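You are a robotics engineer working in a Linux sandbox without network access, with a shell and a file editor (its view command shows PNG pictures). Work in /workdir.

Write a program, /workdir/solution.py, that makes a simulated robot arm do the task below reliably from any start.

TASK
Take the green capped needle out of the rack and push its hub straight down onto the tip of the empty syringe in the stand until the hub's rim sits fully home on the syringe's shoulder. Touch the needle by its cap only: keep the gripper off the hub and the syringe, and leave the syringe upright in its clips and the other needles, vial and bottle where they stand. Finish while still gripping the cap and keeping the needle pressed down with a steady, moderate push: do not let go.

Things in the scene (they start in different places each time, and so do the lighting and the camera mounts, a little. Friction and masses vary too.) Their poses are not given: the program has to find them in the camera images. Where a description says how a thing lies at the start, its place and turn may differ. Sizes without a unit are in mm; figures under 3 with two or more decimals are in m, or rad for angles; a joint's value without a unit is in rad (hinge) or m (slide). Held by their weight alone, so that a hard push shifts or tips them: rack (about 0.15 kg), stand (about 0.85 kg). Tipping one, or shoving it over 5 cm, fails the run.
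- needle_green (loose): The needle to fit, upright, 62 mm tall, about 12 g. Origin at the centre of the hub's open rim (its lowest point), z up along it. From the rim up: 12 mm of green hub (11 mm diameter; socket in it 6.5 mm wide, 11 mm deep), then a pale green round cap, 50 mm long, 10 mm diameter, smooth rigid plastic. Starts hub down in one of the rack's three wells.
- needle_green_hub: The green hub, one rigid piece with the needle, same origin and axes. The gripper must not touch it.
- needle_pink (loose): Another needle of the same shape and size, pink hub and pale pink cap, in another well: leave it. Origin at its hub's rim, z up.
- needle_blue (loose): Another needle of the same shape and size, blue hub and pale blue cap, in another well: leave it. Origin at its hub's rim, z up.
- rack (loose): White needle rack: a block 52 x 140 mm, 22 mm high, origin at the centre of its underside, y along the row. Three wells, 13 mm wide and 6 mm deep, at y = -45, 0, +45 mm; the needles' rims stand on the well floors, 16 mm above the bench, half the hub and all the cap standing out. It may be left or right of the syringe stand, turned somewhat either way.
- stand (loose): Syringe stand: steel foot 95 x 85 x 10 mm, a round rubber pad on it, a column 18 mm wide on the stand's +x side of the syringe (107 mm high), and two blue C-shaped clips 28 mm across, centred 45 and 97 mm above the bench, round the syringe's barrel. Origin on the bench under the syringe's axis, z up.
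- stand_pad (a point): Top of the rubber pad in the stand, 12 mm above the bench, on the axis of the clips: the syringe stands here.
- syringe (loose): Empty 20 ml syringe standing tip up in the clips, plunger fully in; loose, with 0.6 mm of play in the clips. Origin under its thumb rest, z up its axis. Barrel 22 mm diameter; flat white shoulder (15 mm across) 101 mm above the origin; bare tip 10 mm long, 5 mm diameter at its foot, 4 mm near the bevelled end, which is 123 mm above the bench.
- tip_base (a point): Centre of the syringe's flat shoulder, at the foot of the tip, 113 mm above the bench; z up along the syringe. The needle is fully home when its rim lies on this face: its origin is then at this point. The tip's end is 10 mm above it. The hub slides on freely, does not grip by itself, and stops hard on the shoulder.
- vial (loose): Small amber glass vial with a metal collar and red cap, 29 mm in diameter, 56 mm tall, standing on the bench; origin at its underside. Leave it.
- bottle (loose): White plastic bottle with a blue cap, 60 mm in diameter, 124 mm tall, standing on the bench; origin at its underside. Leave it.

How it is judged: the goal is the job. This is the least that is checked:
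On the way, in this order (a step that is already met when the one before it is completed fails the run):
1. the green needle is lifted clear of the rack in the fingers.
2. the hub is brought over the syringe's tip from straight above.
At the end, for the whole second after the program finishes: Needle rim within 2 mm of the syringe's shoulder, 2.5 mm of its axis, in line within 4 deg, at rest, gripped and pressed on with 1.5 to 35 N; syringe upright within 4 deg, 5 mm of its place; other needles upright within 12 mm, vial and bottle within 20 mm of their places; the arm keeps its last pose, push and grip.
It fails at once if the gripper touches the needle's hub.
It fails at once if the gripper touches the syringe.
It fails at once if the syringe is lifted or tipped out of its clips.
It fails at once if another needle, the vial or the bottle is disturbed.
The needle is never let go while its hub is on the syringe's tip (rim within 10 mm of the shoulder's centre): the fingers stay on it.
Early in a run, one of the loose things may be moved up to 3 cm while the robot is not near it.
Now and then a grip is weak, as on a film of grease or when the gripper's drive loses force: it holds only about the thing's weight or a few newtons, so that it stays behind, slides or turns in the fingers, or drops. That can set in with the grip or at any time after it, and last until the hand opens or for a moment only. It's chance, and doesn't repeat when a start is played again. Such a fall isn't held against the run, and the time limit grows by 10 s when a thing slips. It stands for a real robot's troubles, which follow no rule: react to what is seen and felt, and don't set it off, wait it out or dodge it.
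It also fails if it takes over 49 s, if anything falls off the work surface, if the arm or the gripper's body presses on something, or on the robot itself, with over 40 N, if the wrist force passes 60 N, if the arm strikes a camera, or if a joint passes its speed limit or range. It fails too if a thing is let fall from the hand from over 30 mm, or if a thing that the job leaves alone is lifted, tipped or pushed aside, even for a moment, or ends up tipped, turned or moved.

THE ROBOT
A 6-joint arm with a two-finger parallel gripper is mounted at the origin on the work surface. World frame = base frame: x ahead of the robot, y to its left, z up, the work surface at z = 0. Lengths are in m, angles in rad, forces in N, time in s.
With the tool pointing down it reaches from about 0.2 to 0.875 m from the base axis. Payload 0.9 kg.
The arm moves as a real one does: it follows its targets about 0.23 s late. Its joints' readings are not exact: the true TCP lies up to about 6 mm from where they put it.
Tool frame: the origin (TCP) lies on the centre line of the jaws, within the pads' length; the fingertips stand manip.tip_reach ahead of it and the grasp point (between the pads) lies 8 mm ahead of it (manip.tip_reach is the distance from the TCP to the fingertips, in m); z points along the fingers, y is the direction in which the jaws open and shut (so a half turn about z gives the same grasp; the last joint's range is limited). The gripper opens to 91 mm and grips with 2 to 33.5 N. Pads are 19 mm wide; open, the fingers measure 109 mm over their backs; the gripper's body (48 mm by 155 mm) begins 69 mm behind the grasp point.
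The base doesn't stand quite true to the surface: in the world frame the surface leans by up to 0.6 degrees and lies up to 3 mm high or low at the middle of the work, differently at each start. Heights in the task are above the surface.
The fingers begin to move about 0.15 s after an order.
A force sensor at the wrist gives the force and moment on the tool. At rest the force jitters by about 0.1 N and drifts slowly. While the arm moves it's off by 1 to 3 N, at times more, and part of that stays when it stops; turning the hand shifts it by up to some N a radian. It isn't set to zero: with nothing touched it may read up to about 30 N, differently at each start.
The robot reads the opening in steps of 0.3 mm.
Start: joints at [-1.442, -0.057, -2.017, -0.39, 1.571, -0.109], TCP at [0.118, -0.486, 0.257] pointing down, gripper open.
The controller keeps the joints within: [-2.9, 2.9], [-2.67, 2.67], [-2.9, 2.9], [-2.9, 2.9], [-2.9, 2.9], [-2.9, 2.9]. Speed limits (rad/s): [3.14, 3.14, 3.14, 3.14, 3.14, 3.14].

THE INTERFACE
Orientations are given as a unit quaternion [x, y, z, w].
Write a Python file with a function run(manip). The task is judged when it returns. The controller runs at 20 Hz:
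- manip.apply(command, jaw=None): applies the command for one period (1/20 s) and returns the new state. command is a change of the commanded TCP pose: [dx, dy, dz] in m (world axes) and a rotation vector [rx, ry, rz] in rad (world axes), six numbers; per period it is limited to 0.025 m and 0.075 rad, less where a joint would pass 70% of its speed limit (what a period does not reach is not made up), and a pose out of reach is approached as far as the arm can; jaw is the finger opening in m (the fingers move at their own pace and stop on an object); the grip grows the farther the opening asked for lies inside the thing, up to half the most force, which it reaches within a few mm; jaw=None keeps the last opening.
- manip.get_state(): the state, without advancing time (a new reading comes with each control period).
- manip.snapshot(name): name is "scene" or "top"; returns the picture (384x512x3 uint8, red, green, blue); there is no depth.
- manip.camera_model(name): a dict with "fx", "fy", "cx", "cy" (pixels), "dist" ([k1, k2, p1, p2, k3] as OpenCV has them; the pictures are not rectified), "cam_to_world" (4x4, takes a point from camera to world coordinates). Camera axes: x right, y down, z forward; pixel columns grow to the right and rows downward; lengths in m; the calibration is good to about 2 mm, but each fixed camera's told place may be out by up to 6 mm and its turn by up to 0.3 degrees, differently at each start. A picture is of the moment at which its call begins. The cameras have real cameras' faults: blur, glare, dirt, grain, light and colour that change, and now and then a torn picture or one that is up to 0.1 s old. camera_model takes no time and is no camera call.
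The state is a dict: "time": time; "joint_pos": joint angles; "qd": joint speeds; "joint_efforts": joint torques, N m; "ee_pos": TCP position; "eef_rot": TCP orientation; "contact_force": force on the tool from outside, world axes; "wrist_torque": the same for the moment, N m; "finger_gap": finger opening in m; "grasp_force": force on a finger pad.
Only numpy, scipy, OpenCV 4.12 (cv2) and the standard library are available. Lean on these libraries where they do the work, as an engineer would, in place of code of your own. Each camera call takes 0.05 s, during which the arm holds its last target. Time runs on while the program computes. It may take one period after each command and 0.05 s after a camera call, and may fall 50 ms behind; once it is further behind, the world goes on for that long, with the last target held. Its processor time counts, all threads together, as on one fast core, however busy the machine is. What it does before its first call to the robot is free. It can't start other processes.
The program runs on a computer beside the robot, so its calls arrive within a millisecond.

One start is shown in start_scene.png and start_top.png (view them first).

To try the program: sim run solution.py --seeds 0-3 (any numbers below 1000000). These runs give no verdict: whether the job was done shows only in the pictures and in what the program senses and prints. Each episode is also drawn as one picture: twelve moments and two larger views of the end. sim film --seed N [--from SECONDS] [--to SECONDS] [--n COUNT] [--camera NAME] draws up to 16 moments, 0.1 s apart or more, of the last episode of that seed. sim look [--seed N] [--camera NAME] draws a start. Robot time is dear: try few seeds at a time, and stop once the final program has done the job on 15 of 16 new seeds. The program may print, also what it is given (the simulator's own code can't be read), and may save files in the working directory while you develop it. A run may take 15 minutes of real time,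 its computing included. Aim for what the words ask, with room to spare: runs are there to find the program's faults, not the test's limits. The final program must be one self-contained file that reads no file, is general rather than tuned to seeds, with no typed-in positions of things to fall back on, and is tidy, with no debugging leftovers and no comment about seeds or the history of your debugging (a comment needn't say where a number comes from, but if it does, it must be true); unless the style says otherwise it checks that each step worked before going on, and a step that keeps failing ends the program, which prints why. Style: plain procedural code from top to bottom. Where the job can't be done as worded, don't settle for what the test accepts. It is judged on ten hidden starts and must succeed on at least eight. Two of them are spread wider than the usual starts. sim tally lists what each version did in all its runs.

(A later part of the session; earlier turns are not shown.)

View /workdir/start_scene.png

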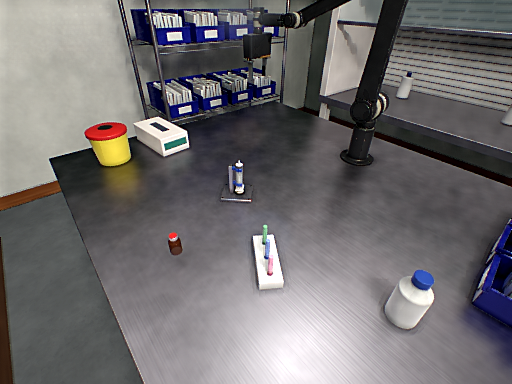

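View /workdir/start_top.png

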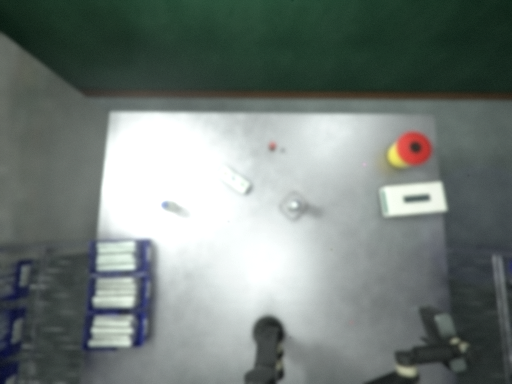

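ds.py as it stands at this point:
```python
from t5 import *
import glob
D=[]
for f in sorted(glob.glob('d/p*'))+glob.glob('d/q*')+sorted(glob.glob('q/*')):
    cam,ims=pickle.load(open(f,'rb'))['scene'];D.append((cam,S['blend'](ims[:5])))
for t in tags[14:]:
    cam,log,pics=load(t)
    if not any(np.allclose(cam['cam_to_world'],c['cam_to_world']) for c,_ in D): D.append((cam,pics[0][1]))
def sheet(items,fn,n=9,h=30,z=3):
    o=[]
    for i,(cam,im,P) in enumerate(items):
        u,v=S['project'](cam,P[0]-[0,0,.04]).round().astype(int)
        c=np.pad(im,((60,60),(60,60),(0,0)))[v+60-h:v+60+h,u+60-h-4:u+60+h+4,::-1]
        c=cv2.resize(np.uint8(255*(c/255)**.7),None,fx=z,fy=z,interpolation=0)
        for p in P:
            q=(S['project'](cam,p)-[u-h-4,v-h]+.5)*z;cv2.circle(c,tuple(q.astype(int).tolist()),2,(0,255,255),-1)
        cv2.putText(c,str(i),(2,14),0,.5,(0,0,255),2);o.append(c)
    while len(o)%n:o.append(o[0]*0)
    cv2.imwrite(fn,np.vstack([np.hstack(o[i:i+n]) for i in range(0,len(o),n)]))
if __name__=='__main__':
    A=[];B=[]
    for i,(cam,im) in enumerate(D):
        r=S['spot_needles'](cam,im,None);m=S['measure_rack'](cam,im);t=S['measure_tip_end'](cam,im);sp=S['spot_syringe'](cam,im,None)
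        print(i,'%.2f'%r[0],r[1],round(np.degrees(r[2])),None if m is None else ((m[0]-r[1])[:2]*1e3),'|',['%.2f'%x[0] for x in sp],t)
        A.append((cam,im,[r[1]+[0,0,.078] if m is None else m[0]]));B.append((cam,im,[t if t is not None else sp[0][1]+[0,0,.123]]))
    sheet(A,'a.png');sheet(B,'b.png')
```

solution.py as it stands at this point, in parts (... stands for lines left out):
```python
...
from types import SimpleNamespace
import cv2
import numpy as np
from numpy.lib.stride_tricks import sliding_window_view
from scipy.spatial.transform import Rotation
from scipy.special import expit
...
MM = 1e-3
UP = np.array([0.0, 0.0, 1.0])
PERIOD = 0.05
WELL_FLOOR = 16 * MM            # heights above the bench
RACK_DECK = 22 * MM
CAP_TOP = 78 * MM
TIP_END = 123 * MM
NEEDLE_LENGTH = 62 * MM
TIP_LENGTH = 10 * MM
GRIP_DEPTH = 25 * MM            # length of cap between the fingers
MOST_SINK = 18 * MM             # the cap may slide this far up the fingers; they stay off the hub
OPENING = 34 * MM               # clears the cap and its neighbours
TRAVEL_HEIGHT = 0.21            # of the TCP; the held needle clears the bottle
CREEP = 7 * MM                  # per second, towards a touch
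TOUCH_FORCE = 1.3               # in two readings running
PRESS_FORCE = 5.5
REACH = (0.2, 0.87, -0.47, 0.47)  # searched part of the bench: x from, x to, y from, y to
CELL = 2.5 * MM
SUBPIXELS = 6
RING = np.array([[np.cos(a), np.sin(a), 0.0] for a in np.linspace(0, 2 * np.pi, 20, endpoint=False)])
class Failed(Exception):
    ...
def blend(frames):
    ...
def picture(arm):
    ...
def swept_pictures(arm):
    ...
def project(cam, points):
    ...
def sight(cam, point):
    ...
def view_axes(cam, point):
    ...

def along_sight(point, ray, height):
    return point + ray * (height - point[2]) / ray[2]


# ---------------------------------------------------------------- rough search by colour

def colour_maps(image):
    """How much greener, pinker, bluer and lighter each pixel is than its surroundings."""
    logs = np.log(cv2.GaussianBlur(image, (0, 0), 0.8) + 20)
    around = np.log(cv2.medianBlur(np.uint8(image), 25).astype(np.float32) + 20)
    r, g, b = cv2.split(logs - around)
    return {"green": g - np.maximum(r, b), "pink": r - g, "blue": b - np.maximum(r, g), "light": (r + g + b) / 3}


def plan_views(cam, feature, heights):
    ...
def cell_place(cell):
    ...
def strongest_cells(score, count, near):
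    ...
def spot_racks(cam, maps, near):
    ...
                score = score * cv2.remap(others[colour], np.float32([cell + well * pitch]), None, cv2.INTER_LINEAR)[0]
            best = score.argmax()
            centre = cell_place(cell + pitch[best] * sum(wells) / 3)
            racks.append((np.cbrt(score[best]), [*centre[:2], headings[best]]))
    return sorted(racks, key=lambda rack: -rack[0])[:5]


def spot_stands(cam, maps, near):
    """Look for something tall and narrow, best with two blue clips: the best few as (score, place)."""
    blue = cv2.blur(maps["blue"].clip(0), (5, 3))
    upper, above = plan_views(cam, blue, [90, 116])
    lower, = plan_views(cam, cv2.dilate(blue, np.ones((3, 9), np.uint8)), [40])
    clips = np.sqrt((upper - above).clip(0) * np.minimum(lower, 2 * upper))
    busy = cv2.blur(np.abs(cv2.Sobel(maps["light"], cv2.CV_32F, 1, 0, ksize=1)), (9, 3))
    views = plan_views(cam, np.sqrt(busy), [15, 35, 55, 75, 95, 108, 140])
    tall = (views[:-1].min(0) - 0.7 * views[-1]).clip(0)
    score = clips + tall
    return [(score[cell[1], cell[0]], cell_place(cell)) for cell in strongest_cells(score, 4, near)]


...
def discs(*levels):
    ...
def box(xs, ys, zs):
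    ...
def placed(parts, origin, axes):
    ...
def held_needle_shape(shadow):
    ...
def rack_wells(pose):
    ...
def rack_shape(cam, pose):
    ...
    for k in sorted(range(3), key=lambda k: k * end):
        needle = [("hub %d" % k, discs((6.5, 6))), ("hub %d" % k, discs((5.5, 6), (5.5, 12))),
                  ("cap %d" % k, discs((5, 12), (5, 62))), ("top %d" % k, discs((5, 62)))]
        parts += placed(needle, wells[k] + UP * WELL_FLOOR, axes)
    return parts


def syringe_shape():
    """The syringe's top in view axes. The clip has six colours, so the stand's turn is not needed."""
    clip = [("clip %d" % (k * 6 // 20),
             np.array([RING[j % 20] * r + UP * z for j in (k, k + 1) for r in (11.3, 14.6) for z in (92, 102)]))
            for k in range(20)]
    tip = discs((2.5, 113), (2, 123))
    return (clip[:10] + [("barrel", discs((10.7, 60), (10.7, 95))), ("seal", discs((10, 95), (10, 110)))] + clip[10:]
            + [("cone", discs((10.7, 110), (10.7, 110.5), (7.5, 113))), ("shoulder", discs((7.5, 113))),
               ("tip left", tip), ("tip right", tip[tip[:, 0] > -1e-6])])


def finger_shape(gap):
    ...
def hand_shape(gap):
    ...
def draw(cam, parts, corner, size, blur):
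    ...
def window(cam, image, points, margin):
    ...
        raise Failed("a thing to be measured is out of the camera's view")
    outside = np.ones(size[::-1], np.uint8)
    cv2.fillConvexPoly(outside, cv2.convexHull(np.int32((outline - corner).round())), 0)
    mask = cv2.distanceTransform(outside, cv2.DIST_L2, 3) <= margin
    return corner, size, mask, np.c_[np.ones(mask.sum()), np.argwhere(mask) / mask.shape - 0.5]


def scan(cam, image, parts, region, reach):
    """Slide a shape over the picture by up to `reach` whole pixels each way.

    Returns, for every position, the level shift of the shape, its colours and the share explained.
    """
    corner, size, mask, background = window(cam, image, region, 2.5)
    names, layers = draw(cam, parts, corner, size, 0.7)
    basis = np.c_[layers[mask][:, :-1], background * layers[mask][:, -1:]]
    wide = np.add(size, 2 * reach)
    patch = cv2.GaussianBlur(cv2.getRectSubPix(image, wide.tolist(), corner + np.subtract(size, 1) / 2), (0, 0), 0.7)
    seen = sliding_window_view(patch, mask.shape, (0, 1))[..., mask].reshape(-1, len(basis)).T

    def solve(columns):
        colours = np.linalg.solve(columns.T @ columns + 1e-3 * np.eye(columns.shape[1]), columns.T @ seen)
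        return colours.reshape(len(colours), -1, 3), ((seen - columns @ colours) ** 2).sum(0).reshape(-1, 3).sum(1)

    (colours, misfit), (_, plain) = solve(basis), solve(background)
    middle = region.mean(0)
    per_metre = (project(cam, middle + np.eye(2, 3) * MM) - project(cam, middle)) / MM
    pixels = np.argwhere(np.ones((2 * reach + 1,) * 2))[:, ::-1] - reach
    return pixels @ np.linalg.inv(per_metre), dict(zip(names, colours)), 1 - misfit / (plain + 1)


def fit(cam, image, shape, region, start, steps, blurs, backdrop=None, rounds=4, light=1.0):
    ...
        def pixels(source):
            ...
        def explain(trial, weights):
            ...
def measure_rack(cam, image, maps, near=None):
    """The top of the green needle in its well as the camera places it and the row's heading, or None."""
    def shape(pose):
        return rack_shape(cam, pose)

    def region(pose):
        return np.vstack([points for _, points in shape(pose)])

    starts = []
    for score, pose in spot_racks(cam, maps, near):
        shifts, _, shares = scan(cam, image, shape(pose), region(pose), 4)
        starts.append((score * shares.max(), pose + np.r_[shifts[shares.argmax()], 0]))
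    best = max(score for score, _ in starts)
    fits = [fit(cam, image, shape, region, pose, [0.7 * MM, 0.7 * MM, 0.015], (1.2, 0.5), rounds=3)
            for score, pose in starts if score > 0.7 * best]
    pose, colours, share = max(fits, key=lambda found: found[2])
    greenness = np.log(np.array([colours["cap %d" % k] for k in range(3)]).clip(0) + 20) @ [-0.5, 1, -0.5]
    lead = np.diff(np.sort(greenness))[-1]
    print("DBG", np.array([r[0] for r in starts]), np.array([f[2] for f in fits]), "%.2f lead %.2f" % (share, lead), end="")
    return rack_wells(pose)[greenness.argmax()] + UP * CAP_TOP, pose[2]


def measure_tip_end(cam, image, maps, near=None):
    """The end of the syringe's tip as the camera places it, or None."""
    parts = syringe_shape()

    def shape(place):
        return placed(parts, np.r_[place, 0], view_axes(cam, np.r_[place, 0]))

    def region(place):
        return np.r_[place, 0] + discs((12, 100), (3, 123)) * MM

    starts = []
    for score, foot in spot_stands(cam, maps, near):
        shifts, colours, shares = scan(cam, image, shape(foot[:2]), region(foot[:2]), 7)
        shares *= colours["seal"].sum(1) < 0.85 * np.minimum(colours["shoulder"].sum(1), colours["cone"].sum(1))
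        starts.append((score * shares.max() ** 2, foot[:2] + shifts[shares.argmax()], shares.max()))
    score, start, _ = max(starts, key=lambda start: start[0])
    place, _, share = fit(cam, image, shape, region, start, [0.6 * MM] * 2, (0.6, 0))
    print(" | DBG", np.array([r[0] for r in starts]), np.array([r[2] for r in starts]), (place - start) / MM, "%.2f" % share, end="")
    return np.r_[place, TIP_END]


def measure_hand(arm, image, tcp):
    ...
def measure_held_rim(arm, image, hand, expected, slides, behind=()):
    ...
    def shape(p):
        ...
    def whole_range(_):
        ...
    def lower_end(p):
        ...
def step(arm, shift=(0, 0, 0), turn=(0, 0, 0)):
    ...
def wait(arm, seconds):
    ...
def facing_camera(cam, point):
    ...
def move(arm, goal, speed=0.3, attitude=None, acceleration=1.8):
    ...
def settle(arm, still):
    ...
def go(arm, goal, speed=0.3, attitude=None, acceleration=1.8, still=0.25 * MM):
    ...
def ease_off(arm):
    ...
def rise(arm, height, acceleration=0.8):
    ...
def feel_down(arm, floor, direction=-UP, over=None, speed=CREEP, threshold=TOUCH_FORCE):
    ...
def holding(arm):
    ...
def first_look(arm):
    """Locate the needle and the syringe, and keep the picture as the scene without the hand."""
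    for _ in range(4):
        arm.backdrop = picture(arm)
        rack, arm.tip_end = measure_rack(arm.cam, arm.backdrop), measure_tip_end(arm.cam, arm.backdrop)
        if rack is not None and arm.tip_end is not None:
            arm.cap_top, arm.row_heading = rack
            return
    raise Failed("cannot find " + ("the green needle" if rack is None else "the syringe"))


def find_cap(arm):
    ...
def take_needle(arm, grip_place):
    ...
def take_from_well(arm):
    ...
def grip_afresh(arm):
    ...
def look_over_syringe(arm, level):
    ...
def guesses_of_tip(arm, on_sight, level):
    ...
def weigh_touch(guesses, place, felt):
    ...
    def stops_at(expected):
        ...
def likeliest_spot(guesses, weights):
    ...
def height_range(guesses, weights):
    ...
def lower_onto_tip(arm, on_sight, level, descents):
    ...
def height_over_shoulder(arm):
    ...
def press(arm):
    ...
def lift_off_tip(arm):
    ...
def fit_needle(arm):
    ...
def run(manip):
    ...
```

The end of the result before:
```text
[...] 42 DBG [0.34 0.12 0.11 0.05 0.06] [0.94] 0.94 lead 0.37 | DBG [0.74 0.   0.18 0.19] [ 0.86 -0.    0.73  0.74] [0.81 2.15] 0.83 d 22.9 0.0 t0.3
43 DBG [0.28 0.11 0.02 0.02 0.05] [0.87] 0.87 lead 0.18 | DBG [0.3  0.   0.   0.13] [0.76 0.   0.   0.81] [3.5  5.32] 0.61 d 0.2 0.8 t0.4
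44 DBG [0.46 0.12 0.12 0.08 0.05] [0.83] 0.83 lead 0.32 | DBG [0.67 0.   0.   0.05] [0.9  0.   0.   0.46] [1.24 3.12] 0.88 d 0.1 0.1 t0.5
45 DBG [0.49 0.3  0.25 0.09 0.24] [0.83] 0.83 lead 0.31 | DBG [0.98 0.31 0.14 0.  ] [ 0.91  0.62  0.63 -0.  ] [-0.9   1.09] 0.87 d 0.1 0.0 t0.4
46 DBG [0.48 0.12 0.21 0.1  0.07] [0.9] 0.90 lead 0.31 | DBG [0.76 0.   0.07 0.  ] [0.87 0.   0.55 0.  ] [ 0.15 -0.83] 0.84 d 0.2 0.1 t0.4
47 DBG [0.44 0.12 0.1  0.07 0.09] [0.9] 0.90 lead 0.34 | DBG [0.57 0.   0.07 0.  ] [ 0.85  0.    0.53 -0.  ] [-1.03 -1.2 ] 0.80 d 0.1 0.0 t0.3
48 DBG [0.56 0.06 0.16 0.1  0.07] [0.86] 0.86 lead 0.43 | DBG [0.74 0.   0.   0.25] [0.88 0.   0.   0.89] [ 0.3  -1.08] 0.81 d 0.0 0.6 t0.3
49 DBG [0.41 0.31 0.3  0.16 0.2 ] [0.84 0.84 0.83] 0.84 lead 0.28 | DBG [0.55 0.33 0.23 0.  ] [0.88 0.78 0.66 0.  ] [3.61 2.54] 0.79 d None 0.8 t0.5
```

```bash
cd /workdir; python3 - <<'E'
s=open('solution.py').read()
def sub(a,b):
    global s
    assert s.count(a)==1,a
    s=s.replace(a,b)
def between(a,b,new):
    global s
    i=s.index(a);j=s.index(b,i) if b else len(s)
    s=s[:i]+new+s[j:]
between("        shares *= colours","    score, start, _ = max",'''        white = np.minimum(colours["shoulder"], colours["cone"]).sum(1)
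        clip, cone = (np.log(np.mean([colours[name] for name in names], axis=0).clip(0) + 30) @ [-0.5, -0.5, 1]
                      for names in (("clip 3", "clip 4", "clip 5"), ("cone", "shoulder")))
        merit = (colours["seal"].sum(1) < 0.95 * white) * (0.2 + (clip - cone).clip(0, 0.2)) / (1.1 - shares)
        starts.append((score * merit.max(), foot[:2] + shifts[merit.argmax()], shares[merit.argmax()]))
''')
open('solution.py','w').write(s)
E
cat >> t16.py <<'E'
E
cat > t17.py <<'E'
from ds import *
OLD=pickle.load(open('old.pkl','rb'));B=[];T=[]
for i,(cam,im) in enumerate(D):
    print(i,end='');t=S['measure_tip_end'](cam,im,S['colour_maps'](im));d=np.linalg.norm(t-OLD[i][1])*1e3;print(' d %.1f'%d)
    if d>.9 or i in (21,43,32,35,12): B.append((cam,im,[t,OLD[i][1]-[0,0,.01]]));T.append(DBG[-1]);print('   ^',len(B)-1)
tile(T,'b.png',12,4);sheet(B,'a.png',6,24,6)
E
export OMP_NUM_THREADS=1 OPENBLAS_NUM_THREADS=1; python3 t17.py
```

View /workdir/b.png

```text
0 | DBG [2.36 0.67 0.23 0.12] [0.9  0.72 0.62 0.54] [-0.21 -0.05] 0.84 d 0.0
1 | DBG [1.53 0.65 0.25 0.28] [0.9  0.75 0.58 0.83] [2.49 1.11] 0.89 d 0.2
2 | DBG [1.27 0.73 0.34 0.49] [0.79 0.71 0.82 0.84] [ 1.4  -2.06] 0.63 d 2.9
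   ^ 0
3 | DBG [1.53 0.45 0.27 0.26] [0.9  0.69 0.77 0.64] [-0.39  1.44] 0.84 d 0.2
4 | DBG [1.79 0.38 0.19 0.21] [0.88 0.54 0.61 0.75] [0.01 0.81] 0.80 d 0.0
5 | DBG [1.98 0.   0.21 0.2 ] [0.92 0.35 0.63 0.75] [ 0.89 -1.24] 0.90 d 0.1
6 | DBG [2.13 0.   0.24 0.16] [0.93 0.09 0.84 0.73] [ 0.85 -0.7 ] 0.85 d 0.2
7 | DBG [1.79 0.27 0.23 0.25] [0.94 0.66 0.67 0.65] [1.1 0.9] 0.87 d 0.2
8 | DBG [1.82 0.34 0.33 0.28] [0.92 0.88 0.86 0.87] [0.93 2.61] 0.89 d 0.1
9 | DBG [1.84 0.64 0.22 0.25] [0.9  0.72 0.75 0.75] [0.77 1.58] 0.75 d 0.2
10 | DBG [1.84 0.34 0.   0.17] [0.95 0.76 0.27 0.7 ] [-0.66 -0.73] 0.95 d 0.1
11 | DBG [1.14 0.47 0.24 0.18] [0.87 0.66 0.83 0.79] [ 0.59 -0.02] 0.84 d 0.0
12 | DBG [1.45 0.   0.62 0.59] [0.81 0.67 0.91 0.92] [1.75 2.48] 0.60 d 0.4
   ^ 1
13 | DBG [1.3  0.3  0.26 0.23] [0.88 0.57 0.68 0.57] [ 0.52 -0.99] 0.83 d 0.2
14 | DBG [2.25 0.62 0.22 0.22] [0.93 0.59 0.64 0.8 ] [2.5  0.42] 0.94 d 0.3
15 | DBG [2.87 0.54 0.15 0.16] [0.96 0.61 0.49 0.7 ] [1.51 1.88] 0.94 d 0.1
16 | DBG [0.12 0.42 0.65 0.59] [0.27 0.62 0.91 0.87] [-0.46 -1.14] 0.79 d 0.2
17 | DBG [1.47 0.63 0.06 0.18] [ 0.86  0.73 -0.01  0.77] [1.16 1.22] 0.69 d 0.4
18 | DBG [0.49 0.93 0.22 0.24] [0.68 0.9  0.74 0.77] [1.69 1.03] 0.89 d 0.1
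19 | DBG [2.86 0.25 0.13 0.16] [0.94 0.6  0.57 0.48] [-0.37 -0.25] 0.89 d 0.1
20 | DBG [1.6  0.8  0.12 0.23] [0.88 0.87 0.49 0.79] [0.26 3.  ] 0.73 d 0.3
21 | DBG [0.47 0.   0.37 0.35] [0.65 0.09 0.74 0.74] [-1.17 -2.6 ] 0.51 d 4.9
   ^ 2
22 | DBG [1.05 0.65 0.2  0.21] [0.66 0.63 0.66 0.52] [-0.05 -0.8 ] 0.46 d 2.5
   ^ 3
23 | DBG [1.6  0.11 0.2  0.12] [0.88 0.63 0.64 0.78] [0.28 1.02] 0.77 d 0.3
24 | DBG [2.01 0.2  0.03 0.26] [ 0.91  0.54 -0.91  0.89] [ 0.64 -0.6 ] 0.87 d 0.1
25 | DBG [2.27 0.   0.26 0.14] [0.97 0.34 0.61 0.59] [0.06 0.54] 0.92 d 0.1
26 | DBG [1.74 0.58 0.67 0.54] [0.93 0.81 0.81 0.72] [ 0.33 -0.13] 0.84 d 0.4
27 | DBG [2.53 0.76 0.37 0.22] [0.95 0.73 0.76 0.82] [1.25 0.33] 0.88 d 0.4
28 | DBG [0.36 0.16 0.34 0.25] [0.81 0.61 0.8  0.65] [-0.86  0.53] 0.67 d 525.0
   ^ 4
29 | DBG [1.83 0.54 0.2  0.17] [0.89 0.71 0.55 0.51] [-0.31 -1.63] 0.91 d 0.0
30 | DBG [1.43 0.   0.   0.  ] [ 0.9  -0.81  0.01  0.45] [1.03 3.3 ] 0.83 d 1.0
   ^ 5
31 | DBG [1.67 0.46 0.25 0.31] [0.91 0.71 0.66 0.87] [0.41 3.12] 0.90 d 0.1
32 | DBG [0.7  0.57 0.21 0.13] [0.74 0.66 0.77 0.4 ] [-0.33  0.06] 0.67 d 0.6
   ^ 6
33 | DBG [2.16 0.55 0.44 0.2 ] [0.93 0.83 0.7  0.74] [2.75 2.88] 0.93 d 0.1
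34 | DBG [1.92 0.41 0.21 0.12] [0.92 0.64 0.65 0.62] [-0.13 -0.87] 0.88 d 0.1
35 | DBG [0.88 0.76 0.44 0.26] [0.73 0.68 0.64 0.79] [-0.98 -0.63] 0.72 d 21.5
   ^ 7
36 | DBG [1.97 0.8  0.23 0.05] [ 0.87  0.72  0.58 -0.15] [-2.13 -0.12] 0.88 d 0.1
37 | DBG [0.73 0.48 0.14 0.2 ] [0.88 0.77 0.73 0.83] [ 0.34 -1.08] 0.73 d 13.9
   ^ 8
38 | DBG [1.71 0.62 0.22 0.25] [0.9  0.72 0.62 0.68] [-0.22 -0.36] 0.85 d 0.0
39 | DBG [2.24 0.   0.2  0.12] [0.92 0.5  0.7  0.53] [-1.46 -0.85] 0.91 d 0.0
40 | DBG [1.67 0.37 0.29 0.11] [0.92 0.76 0.75 0.68] [3.08 1.21] 0.92 d 0.0
41 | DBG [0.9  0.44 0.15 0.36] [0.83 0.67 0.58 0.85] [-0.73 -1.78] 0.73 d 1.6
   ^ 9
42 | DBG [1.68 0.33 0.3  0.27] [0.86 0.76 0.74 0.74] [0.81 2.15] 0.83 d 0.0
43 | DBG [0.61 0.   0.08 0.26] [ 0.76 -0.03  0.54  0.81] [3.5  5.32] 0.61 d 0.8
   ^ 10
44 | DBG [1.64 0.45 0.13 0.14] [0.9  0.65 0.51 0.74] [1.24 3.12] 0.88 d 0.1
45 | DBG [2.46 0.92 0.23 0.14] [0.91 0.75 0.8  0.62] [-0.9   1.09] 0.87 d 0.0
46 | DBG [1.74 0.   0.11 0.1 ] [0.87 0.46 0.55 0.61] [ 0.15 -0.83] 0.84 d 0.1
47 | DBG [1.26 0.   0.15 0.  ] [0.85 0.55 0.7  0.37] [-1.03 -1.2 ] 0.80 d 0.0
48 | DBG [1.76 0.   0.27 0.31] [ 0.88 -0.41  0.7   0.9 ] [ 0.3  -1.08] 0.81 d 0.6
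49 | DBG [1.29 0.39 0.24 0.39] [0.88 0.82 0.66 0.58] [3.61 2.54] 0.79 d 0.8
```

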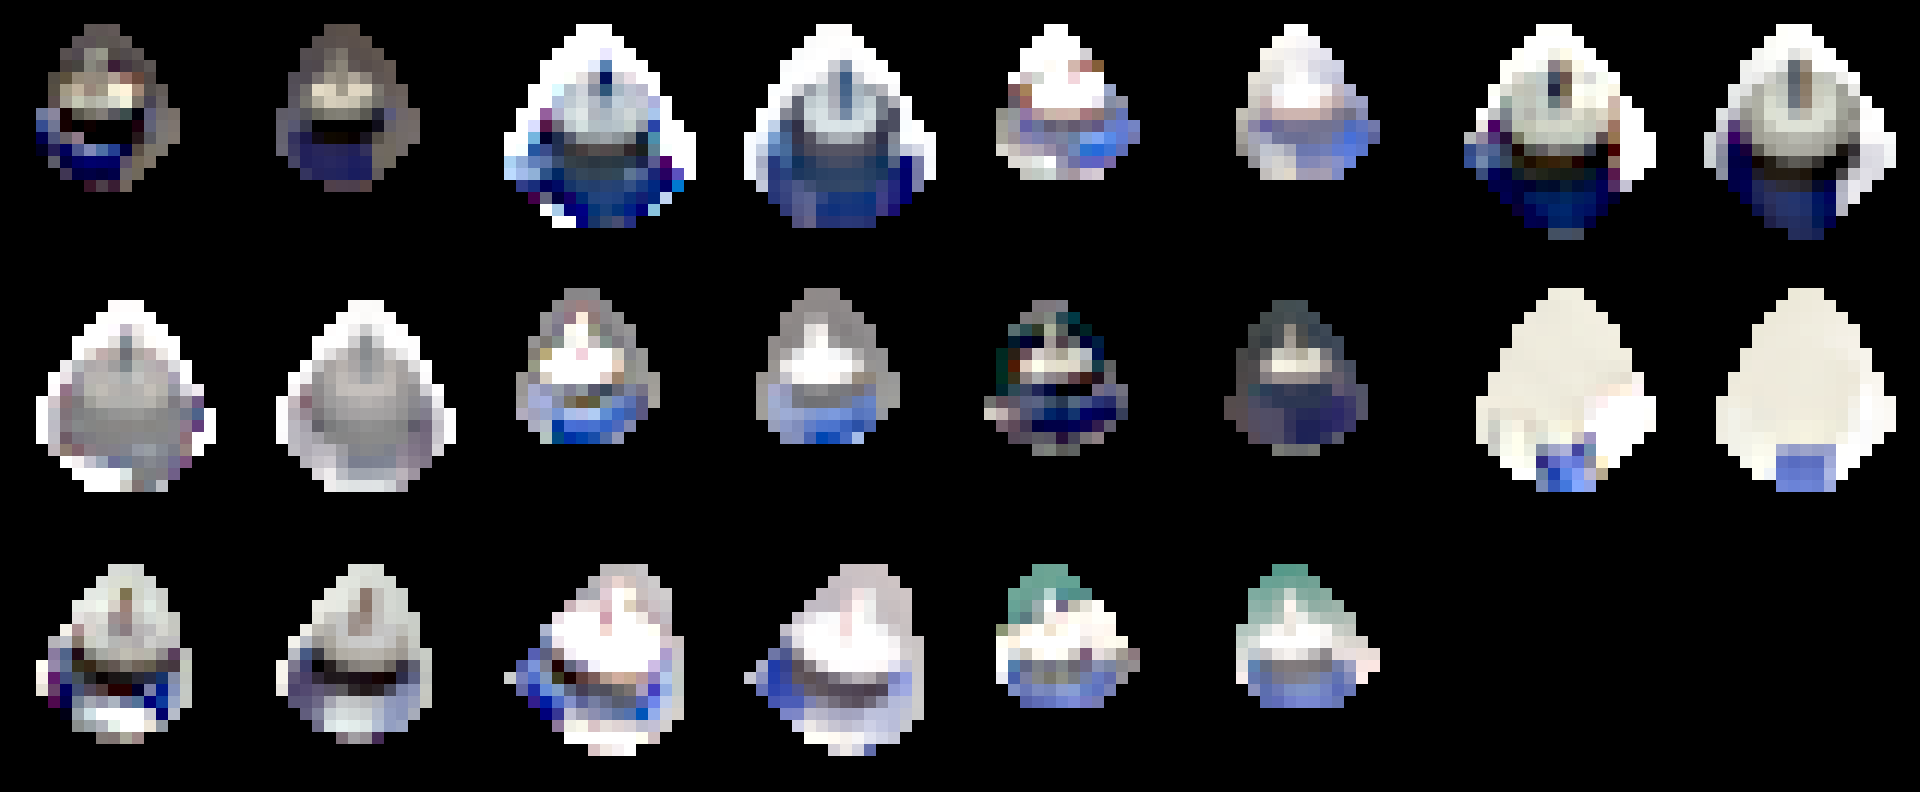

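```bash
cd /workdir; python3 - <<'E'
s=open('solution.py').read()
def sub(a,b):
    global s
    assert s.count(a)==1,a
    s=s.replace(a,b)
sub("dict(zip(names, colours)), 1 - misfit / (plain + 1)","dict(zip(names, colours)), 1 - misfit / (plain + 1), np.sqrt(plain / plain.max())")
sub("shifts, _, shares = scan","shifts, _, shares, _ = scan")
sub("shifts, colours, shares = scan","shifts, colours, shares, contrast = scan")
sub("0.2)) / (1.1 - shares)","0.2)) * contrast / (1.1 - shares)")
sub("[0.6 * MM] * 2, (0.6, 0))","[0.7 * MM] * 2, (1.0, 0.5, 0))")
open('solution.py','w').write(s)
E
export OMP_NUM_THREADS=1 OPENBLAS_NUM_THREADS=1; python3 t17.py | grep -B1 '\^'
```

View /workdir/b.png

```text
2 | DBG [1.11 0.62 0.22 0.21] [0.79 0.71 0.49 0.42] [ 1.75 -3.34] 0.68 d 1.8
   ^ 0
--
12 | DBG [1.01 0.   0.31 0.3 ] [0.81 0.67 0.91 0.88] [1.92 2.85] 0.63 d 0.0
   ^ 1
--
17 | DBG [1.08 0.56 0.05 0.14] [ 0.86  0.73 -0.01  0.77] [-0.19 -0.66] 0.72 d 2.7
   ^ 2
--
21 | DBG [0.33 0.   0.2  0.18] [0.65 0.09 0.74 0.74] [-3.76 -6.53] 0.54 d 0.6
   ^ 3
22 | DBG [0.71 0.53 0.16 0.15] [0.66 0.63 0.66 0.45] [2.53 3.77] 0.57 d 9.4
   ^ 4
--
28 | DBG [0.32 0.07 0.31 0.2 ] [0.81 0.52 0.8  0.77] [-0.93  0.45] 0.66 d 524.9
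   ^ 5
--
32 | DBG [0.6  0.32 0.12 0.11] [0.74 0.66 0.54 0.58] [-0.63 -0.5 ] 0.67 d 0.1
   ^ 6
--
35 | DBG [0.61 0.55 0.37 0.21] [0.63 0.6  0.64 0.79] [0.85 1.32] 0.61 d 7.7
   ^ 7
--
37 | DBG [0.66 0.37 0.09 0.1 ] [0.88 0.76 0.73 0.83] [ 0.42 -1.18] 0.74 d 13.9
   ^ 8
--
41 | DBG [0.86 0.27 0.11 0.35] [0.83 0.66 0.58 0.85] [-1.14 -2.18] 0.74 d 1.0
   ^ 9
--
43 | DBG [0.57 0.   0.04 0.21] [ 0.76 -0.03  0.54  0.75] [1.84 1.68] 0.56 d 13.0
   ^ 10
```

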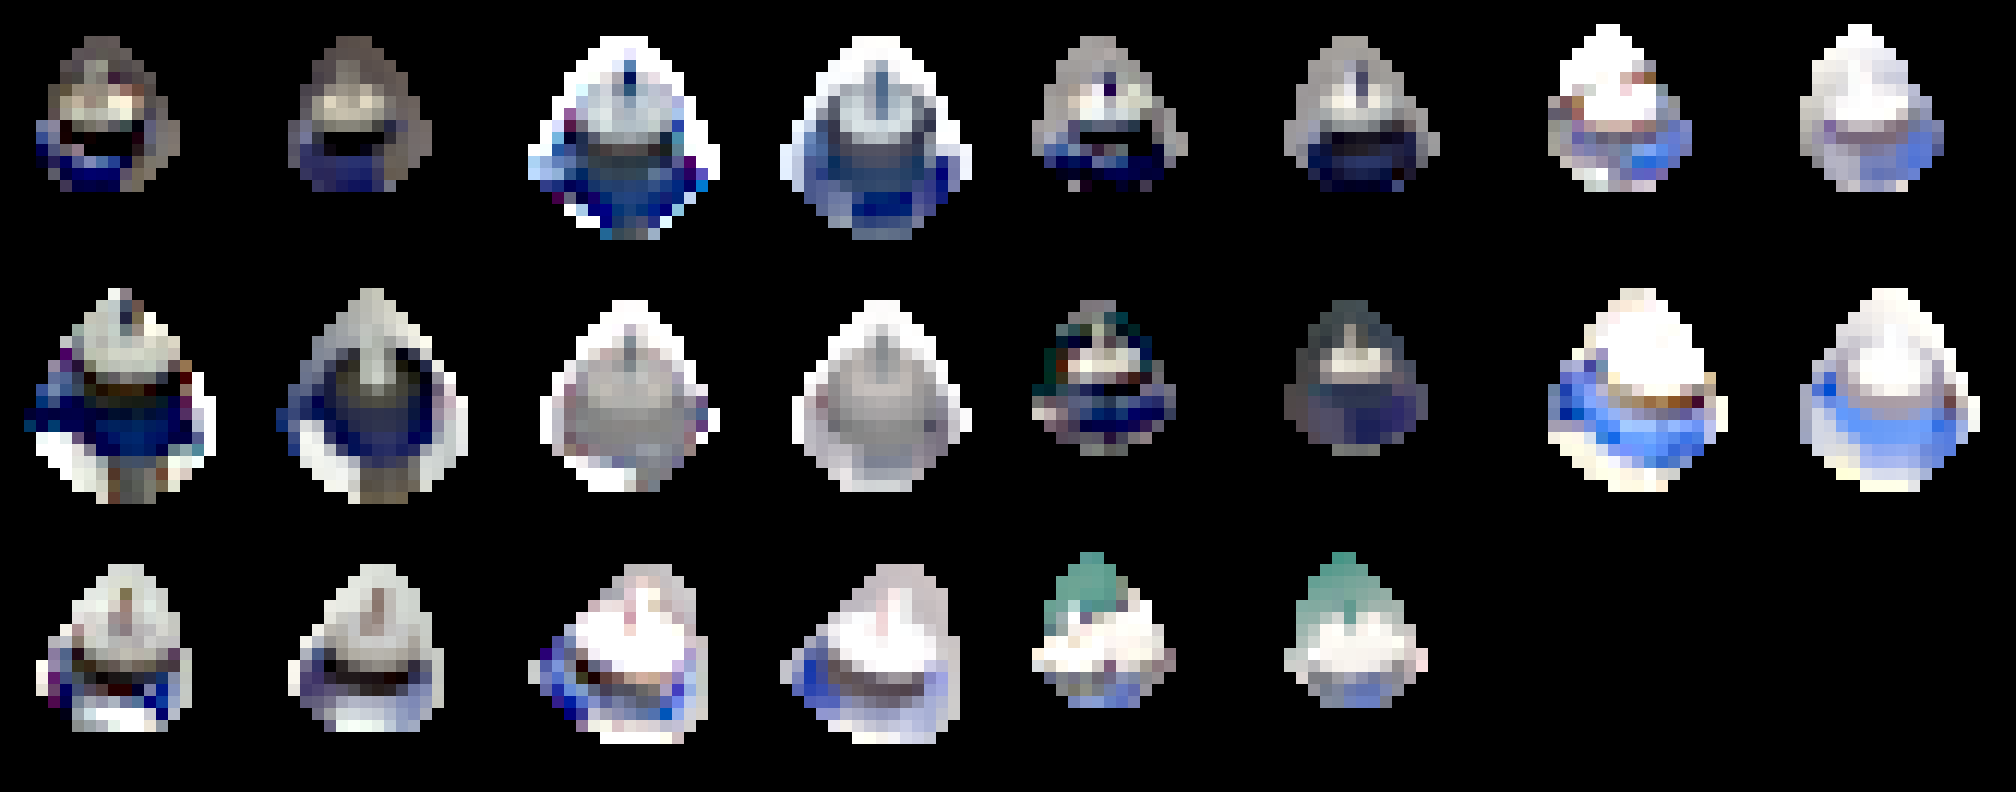

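```bash
cd /workdir; cat > t18.py <<'E'
from ds import *
import itertools
from multiprocessing import Pool
OLD=pickle.load(open('old.pkl','rb'));MM=1e-3
GT=[o[1] for o in OLD]
import io,contextlib
with contextlib.redirect_stdout(io.StringIO()):
    for i in (28,37): GT[i]=S['measure_tip_end'](*D[i],S['colour_maps'](D[i][1]))
SP=[S['spot_stands'](c,S['colour_maps'](im),None) for c,im in D]
src2=src[src.index('def scan('):src.index('def fit(')].replace('region, reach)','region, reach, bl)').replace('0.7)','bl)').replace('np.sqrt(plain / plain.max())','plain').replace('region, 2.5)','region, 2)')
exec(src2,S)
placed,va,discs=S['placed'],S['view_axes'],S['discs']
def run(o):
    tie,bl,ex,low,eps=o
    parts=[(('white' if n in('cone','shoulder') and tie else n),p) for n,p in S['syringe_shape']()]
    W=['white'] if tie else ['cone','shoulder']
    E=[]
    for (cam,im),sp,gt in zip(D,SP,GT):
        shape=lambda p:placed(parts,np.r_[p,0],va(cam,np.r_[p,0]))
        region=lambda p:np.r_[p,0]+discs((12,low),(11,110),(3,123))*MM
        best=(-1,)
        for score,foot in sp:
            if score<.6*sp[0][0]:continue
            J=(S['project'](cam,foot+[0,0,.11]+np.eye(2,3)*MM)-S['project'](cam,foot+[0,0,.11]))/MM
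            R=[]
            for ph in([0,0],[.5,0],[0,.5],[.5,.5]):
                p=foot[:2]+ph@np.linalg.inv(J)
                sh,c,shares,plain=S['scan'](cam,im,shape(p),region(p),7,bl)
                white=np.min([c[w].sum(1) for w in W],0)
                clip,cone=(np.log(np.mean([c[n] for n in ns],0).clip(0)+30)@[-.5,-.5,1] for ns in(("clip 3","clip 4","clip 5"),W))
                m=(c['seal'].sum(1)<.95*white)*(.2+(clip-cone).clip(0,.2))*(plain/plain.max())**ex/(1+eps-shares)*score
                if m.max()>best[0]:best=(m.max(),p+sh[m.argmax()])
        p=S['fit'](cam,im,shape,region,best[1],[.6*MM]*2,(0.4,0))[0];DBG.clear()
        E.append((p-gt[:2])@va(cam,gt)[:2,:2]*1e3)
    E=np.array(E);n=np.linalg.norm(E,axis=1)
    return o,np.median(E,0),{int(i):round(float(n[i]),1) for i in np.flatnonzero(n>2)}
if __name__=='__main__':
  with Pool(4) as P:
    for r in P.imap(run,itertools.product((0,1),(.3,.6),(0,.25,.5),(100,95),(.05,))):print(*r)
E
export OMP_NUM_THREADS=1 OPENBLAS_NUM_THREADS=1; python3 t18.py
```

```text
(0, 0.3, 0, 100, 0.05) [-0.01  0.  ] {17: 4.5, 22: 3.6}
(0, 0.3, 0, 95, 0.05) [-0.01  0.14] {17: 4.5, 22: 3.3, 26: 547.2}
(0, 0.3, 0.25, 100, 0.05) [-0.01 -0.01] {17: 4.5, 22: 9.5}
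(0, 0.3, 0.25, 95, 0.05) [-0.01  0.14] {17: 4.5, 22: 2.7, 26: 547.2}
(0, 0.3, 0.5, 100, 0.05) [-0.01 -0.01] {17: 4.5, 22: 9.5}
(0, 0.3, 0.5, 95, 0.05) [-0.02  0.11] {17: 4.5, 26: 547.3, 49: 5.0}
(0, 0.6, 0, 100, 0.05) [-0.01  0.  ] {17: 4.5, 21: 130.5, 22: 2.3, 35: 21.5, 43: 11.7, 48: 2.8}
(0, 0.6, 0, 95, 0.05) [-0.02  0.14] {17: 4.5, 22: 2.7, 35: 21.3, 43: 12.8}
(0, 0.6, 0.25, 100, 0.05) [-0.01 -0.01] {17: 4.5, 22: 9.5, 43: 11.7, 48: 2.8}
(0, 0.6, 0.25, 95, 0.05) [-0.01  0.14] {17: 4.5, 22: 2.7, 43: 12.8}
(0, 0.6, 0.5, 100, 0.05) [-0.01 -0.03] {17: 4.5, 21: 4.8, 22: 9.5, 35: 7.6, 43: 11.7, 48: 2.8}
(0, 0.6, 0.5, 95, 0.05) [-0.01  0.11] {17: 4.6, 35: 9.0, 43: 12.8}
(1, 0.3, 0, 100, 0.05) [0.01 0.03] {12: 5.5, 17: 4.8, 22: 4.1, 32: 3.2, 48: 2.8}
(1, 0.3, 0, 95, 0.05) [-0.   0.2] {12: 4.4, 17: 4.9, 22: 3.8, 26: 547.2, 32: 3.3, 48: 2.9}
(1, 0.3, 0.25, 100, 0.05) [0.01 0.02] {12: 2.1, 17: 4.8, 22: 4.1, 32: 3.2, 48: 2.8}
(1, 0.3, 0.25, 95, 0.05) [-0.01  0.2 ] {12: 4.4, 17: 4.9, 22: 3.8, 26: 547.2, 32: 3.3, 48: 2.9}
(1, 0.3, 0.5, 100, 0.05) [0.01 0.01] {12: 6.1, 17: 4.8, 22: 9.7, 32: 3.2, 48: 2.8}
(1, 0.3, 0.5, 95, 0.05) [-0.01  0.18] {12: 4.4, 17: 4.9, 22: 2.2, 26: 547.3, 32: 3.3, 43: 12.8, 48: 2.9}
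(1, 0.6, 0, 100, 0.05) [0.01 0.04] {12: 4.7, 17: 4.8, 21: 130.6, 22: 4.7, 32: 3.2, 35: 21.5, 43: 12.2, 48: 2.7}
(1, 0.6, 0, 95, 0.05) [-0.01  0.18] {12: 4.4, 17: 4.9, 22: 3.8, 32: 3.3, 35: 25.2, 43: 12.8, 48: 2.9}
(1, 0.6, 0.25, 100, 0.05) [0.01 0.03] {12: 4.7, 17: 4.8, 22: 4.1, 32: 3.2, 43: 12.2, 48: 2.7}
(1, 0.6, 0.25, 95, 0.05) [-0.01  0.18] {12: 4.4, 17: 4.9, 22: 2.4, 32: 3.3, 43: 12.8, 48: 2.9}
(1, 0.6, 0.5, 100, 0.05) [0.01 0.03] {12: 4.7, 17: 4.8, 21: 38.2, 22: 9.7, 32: 3.2, 35: 9.2, 43: 12.2, 48: 2.7}
(1, 0.6, 0.5, 95, 0.05) [-0.01  0.16] {12: 4.4, 17: 4.9, 22: 10.0, 32: 3.3, 43: 12.8, 48: 2.9}
```

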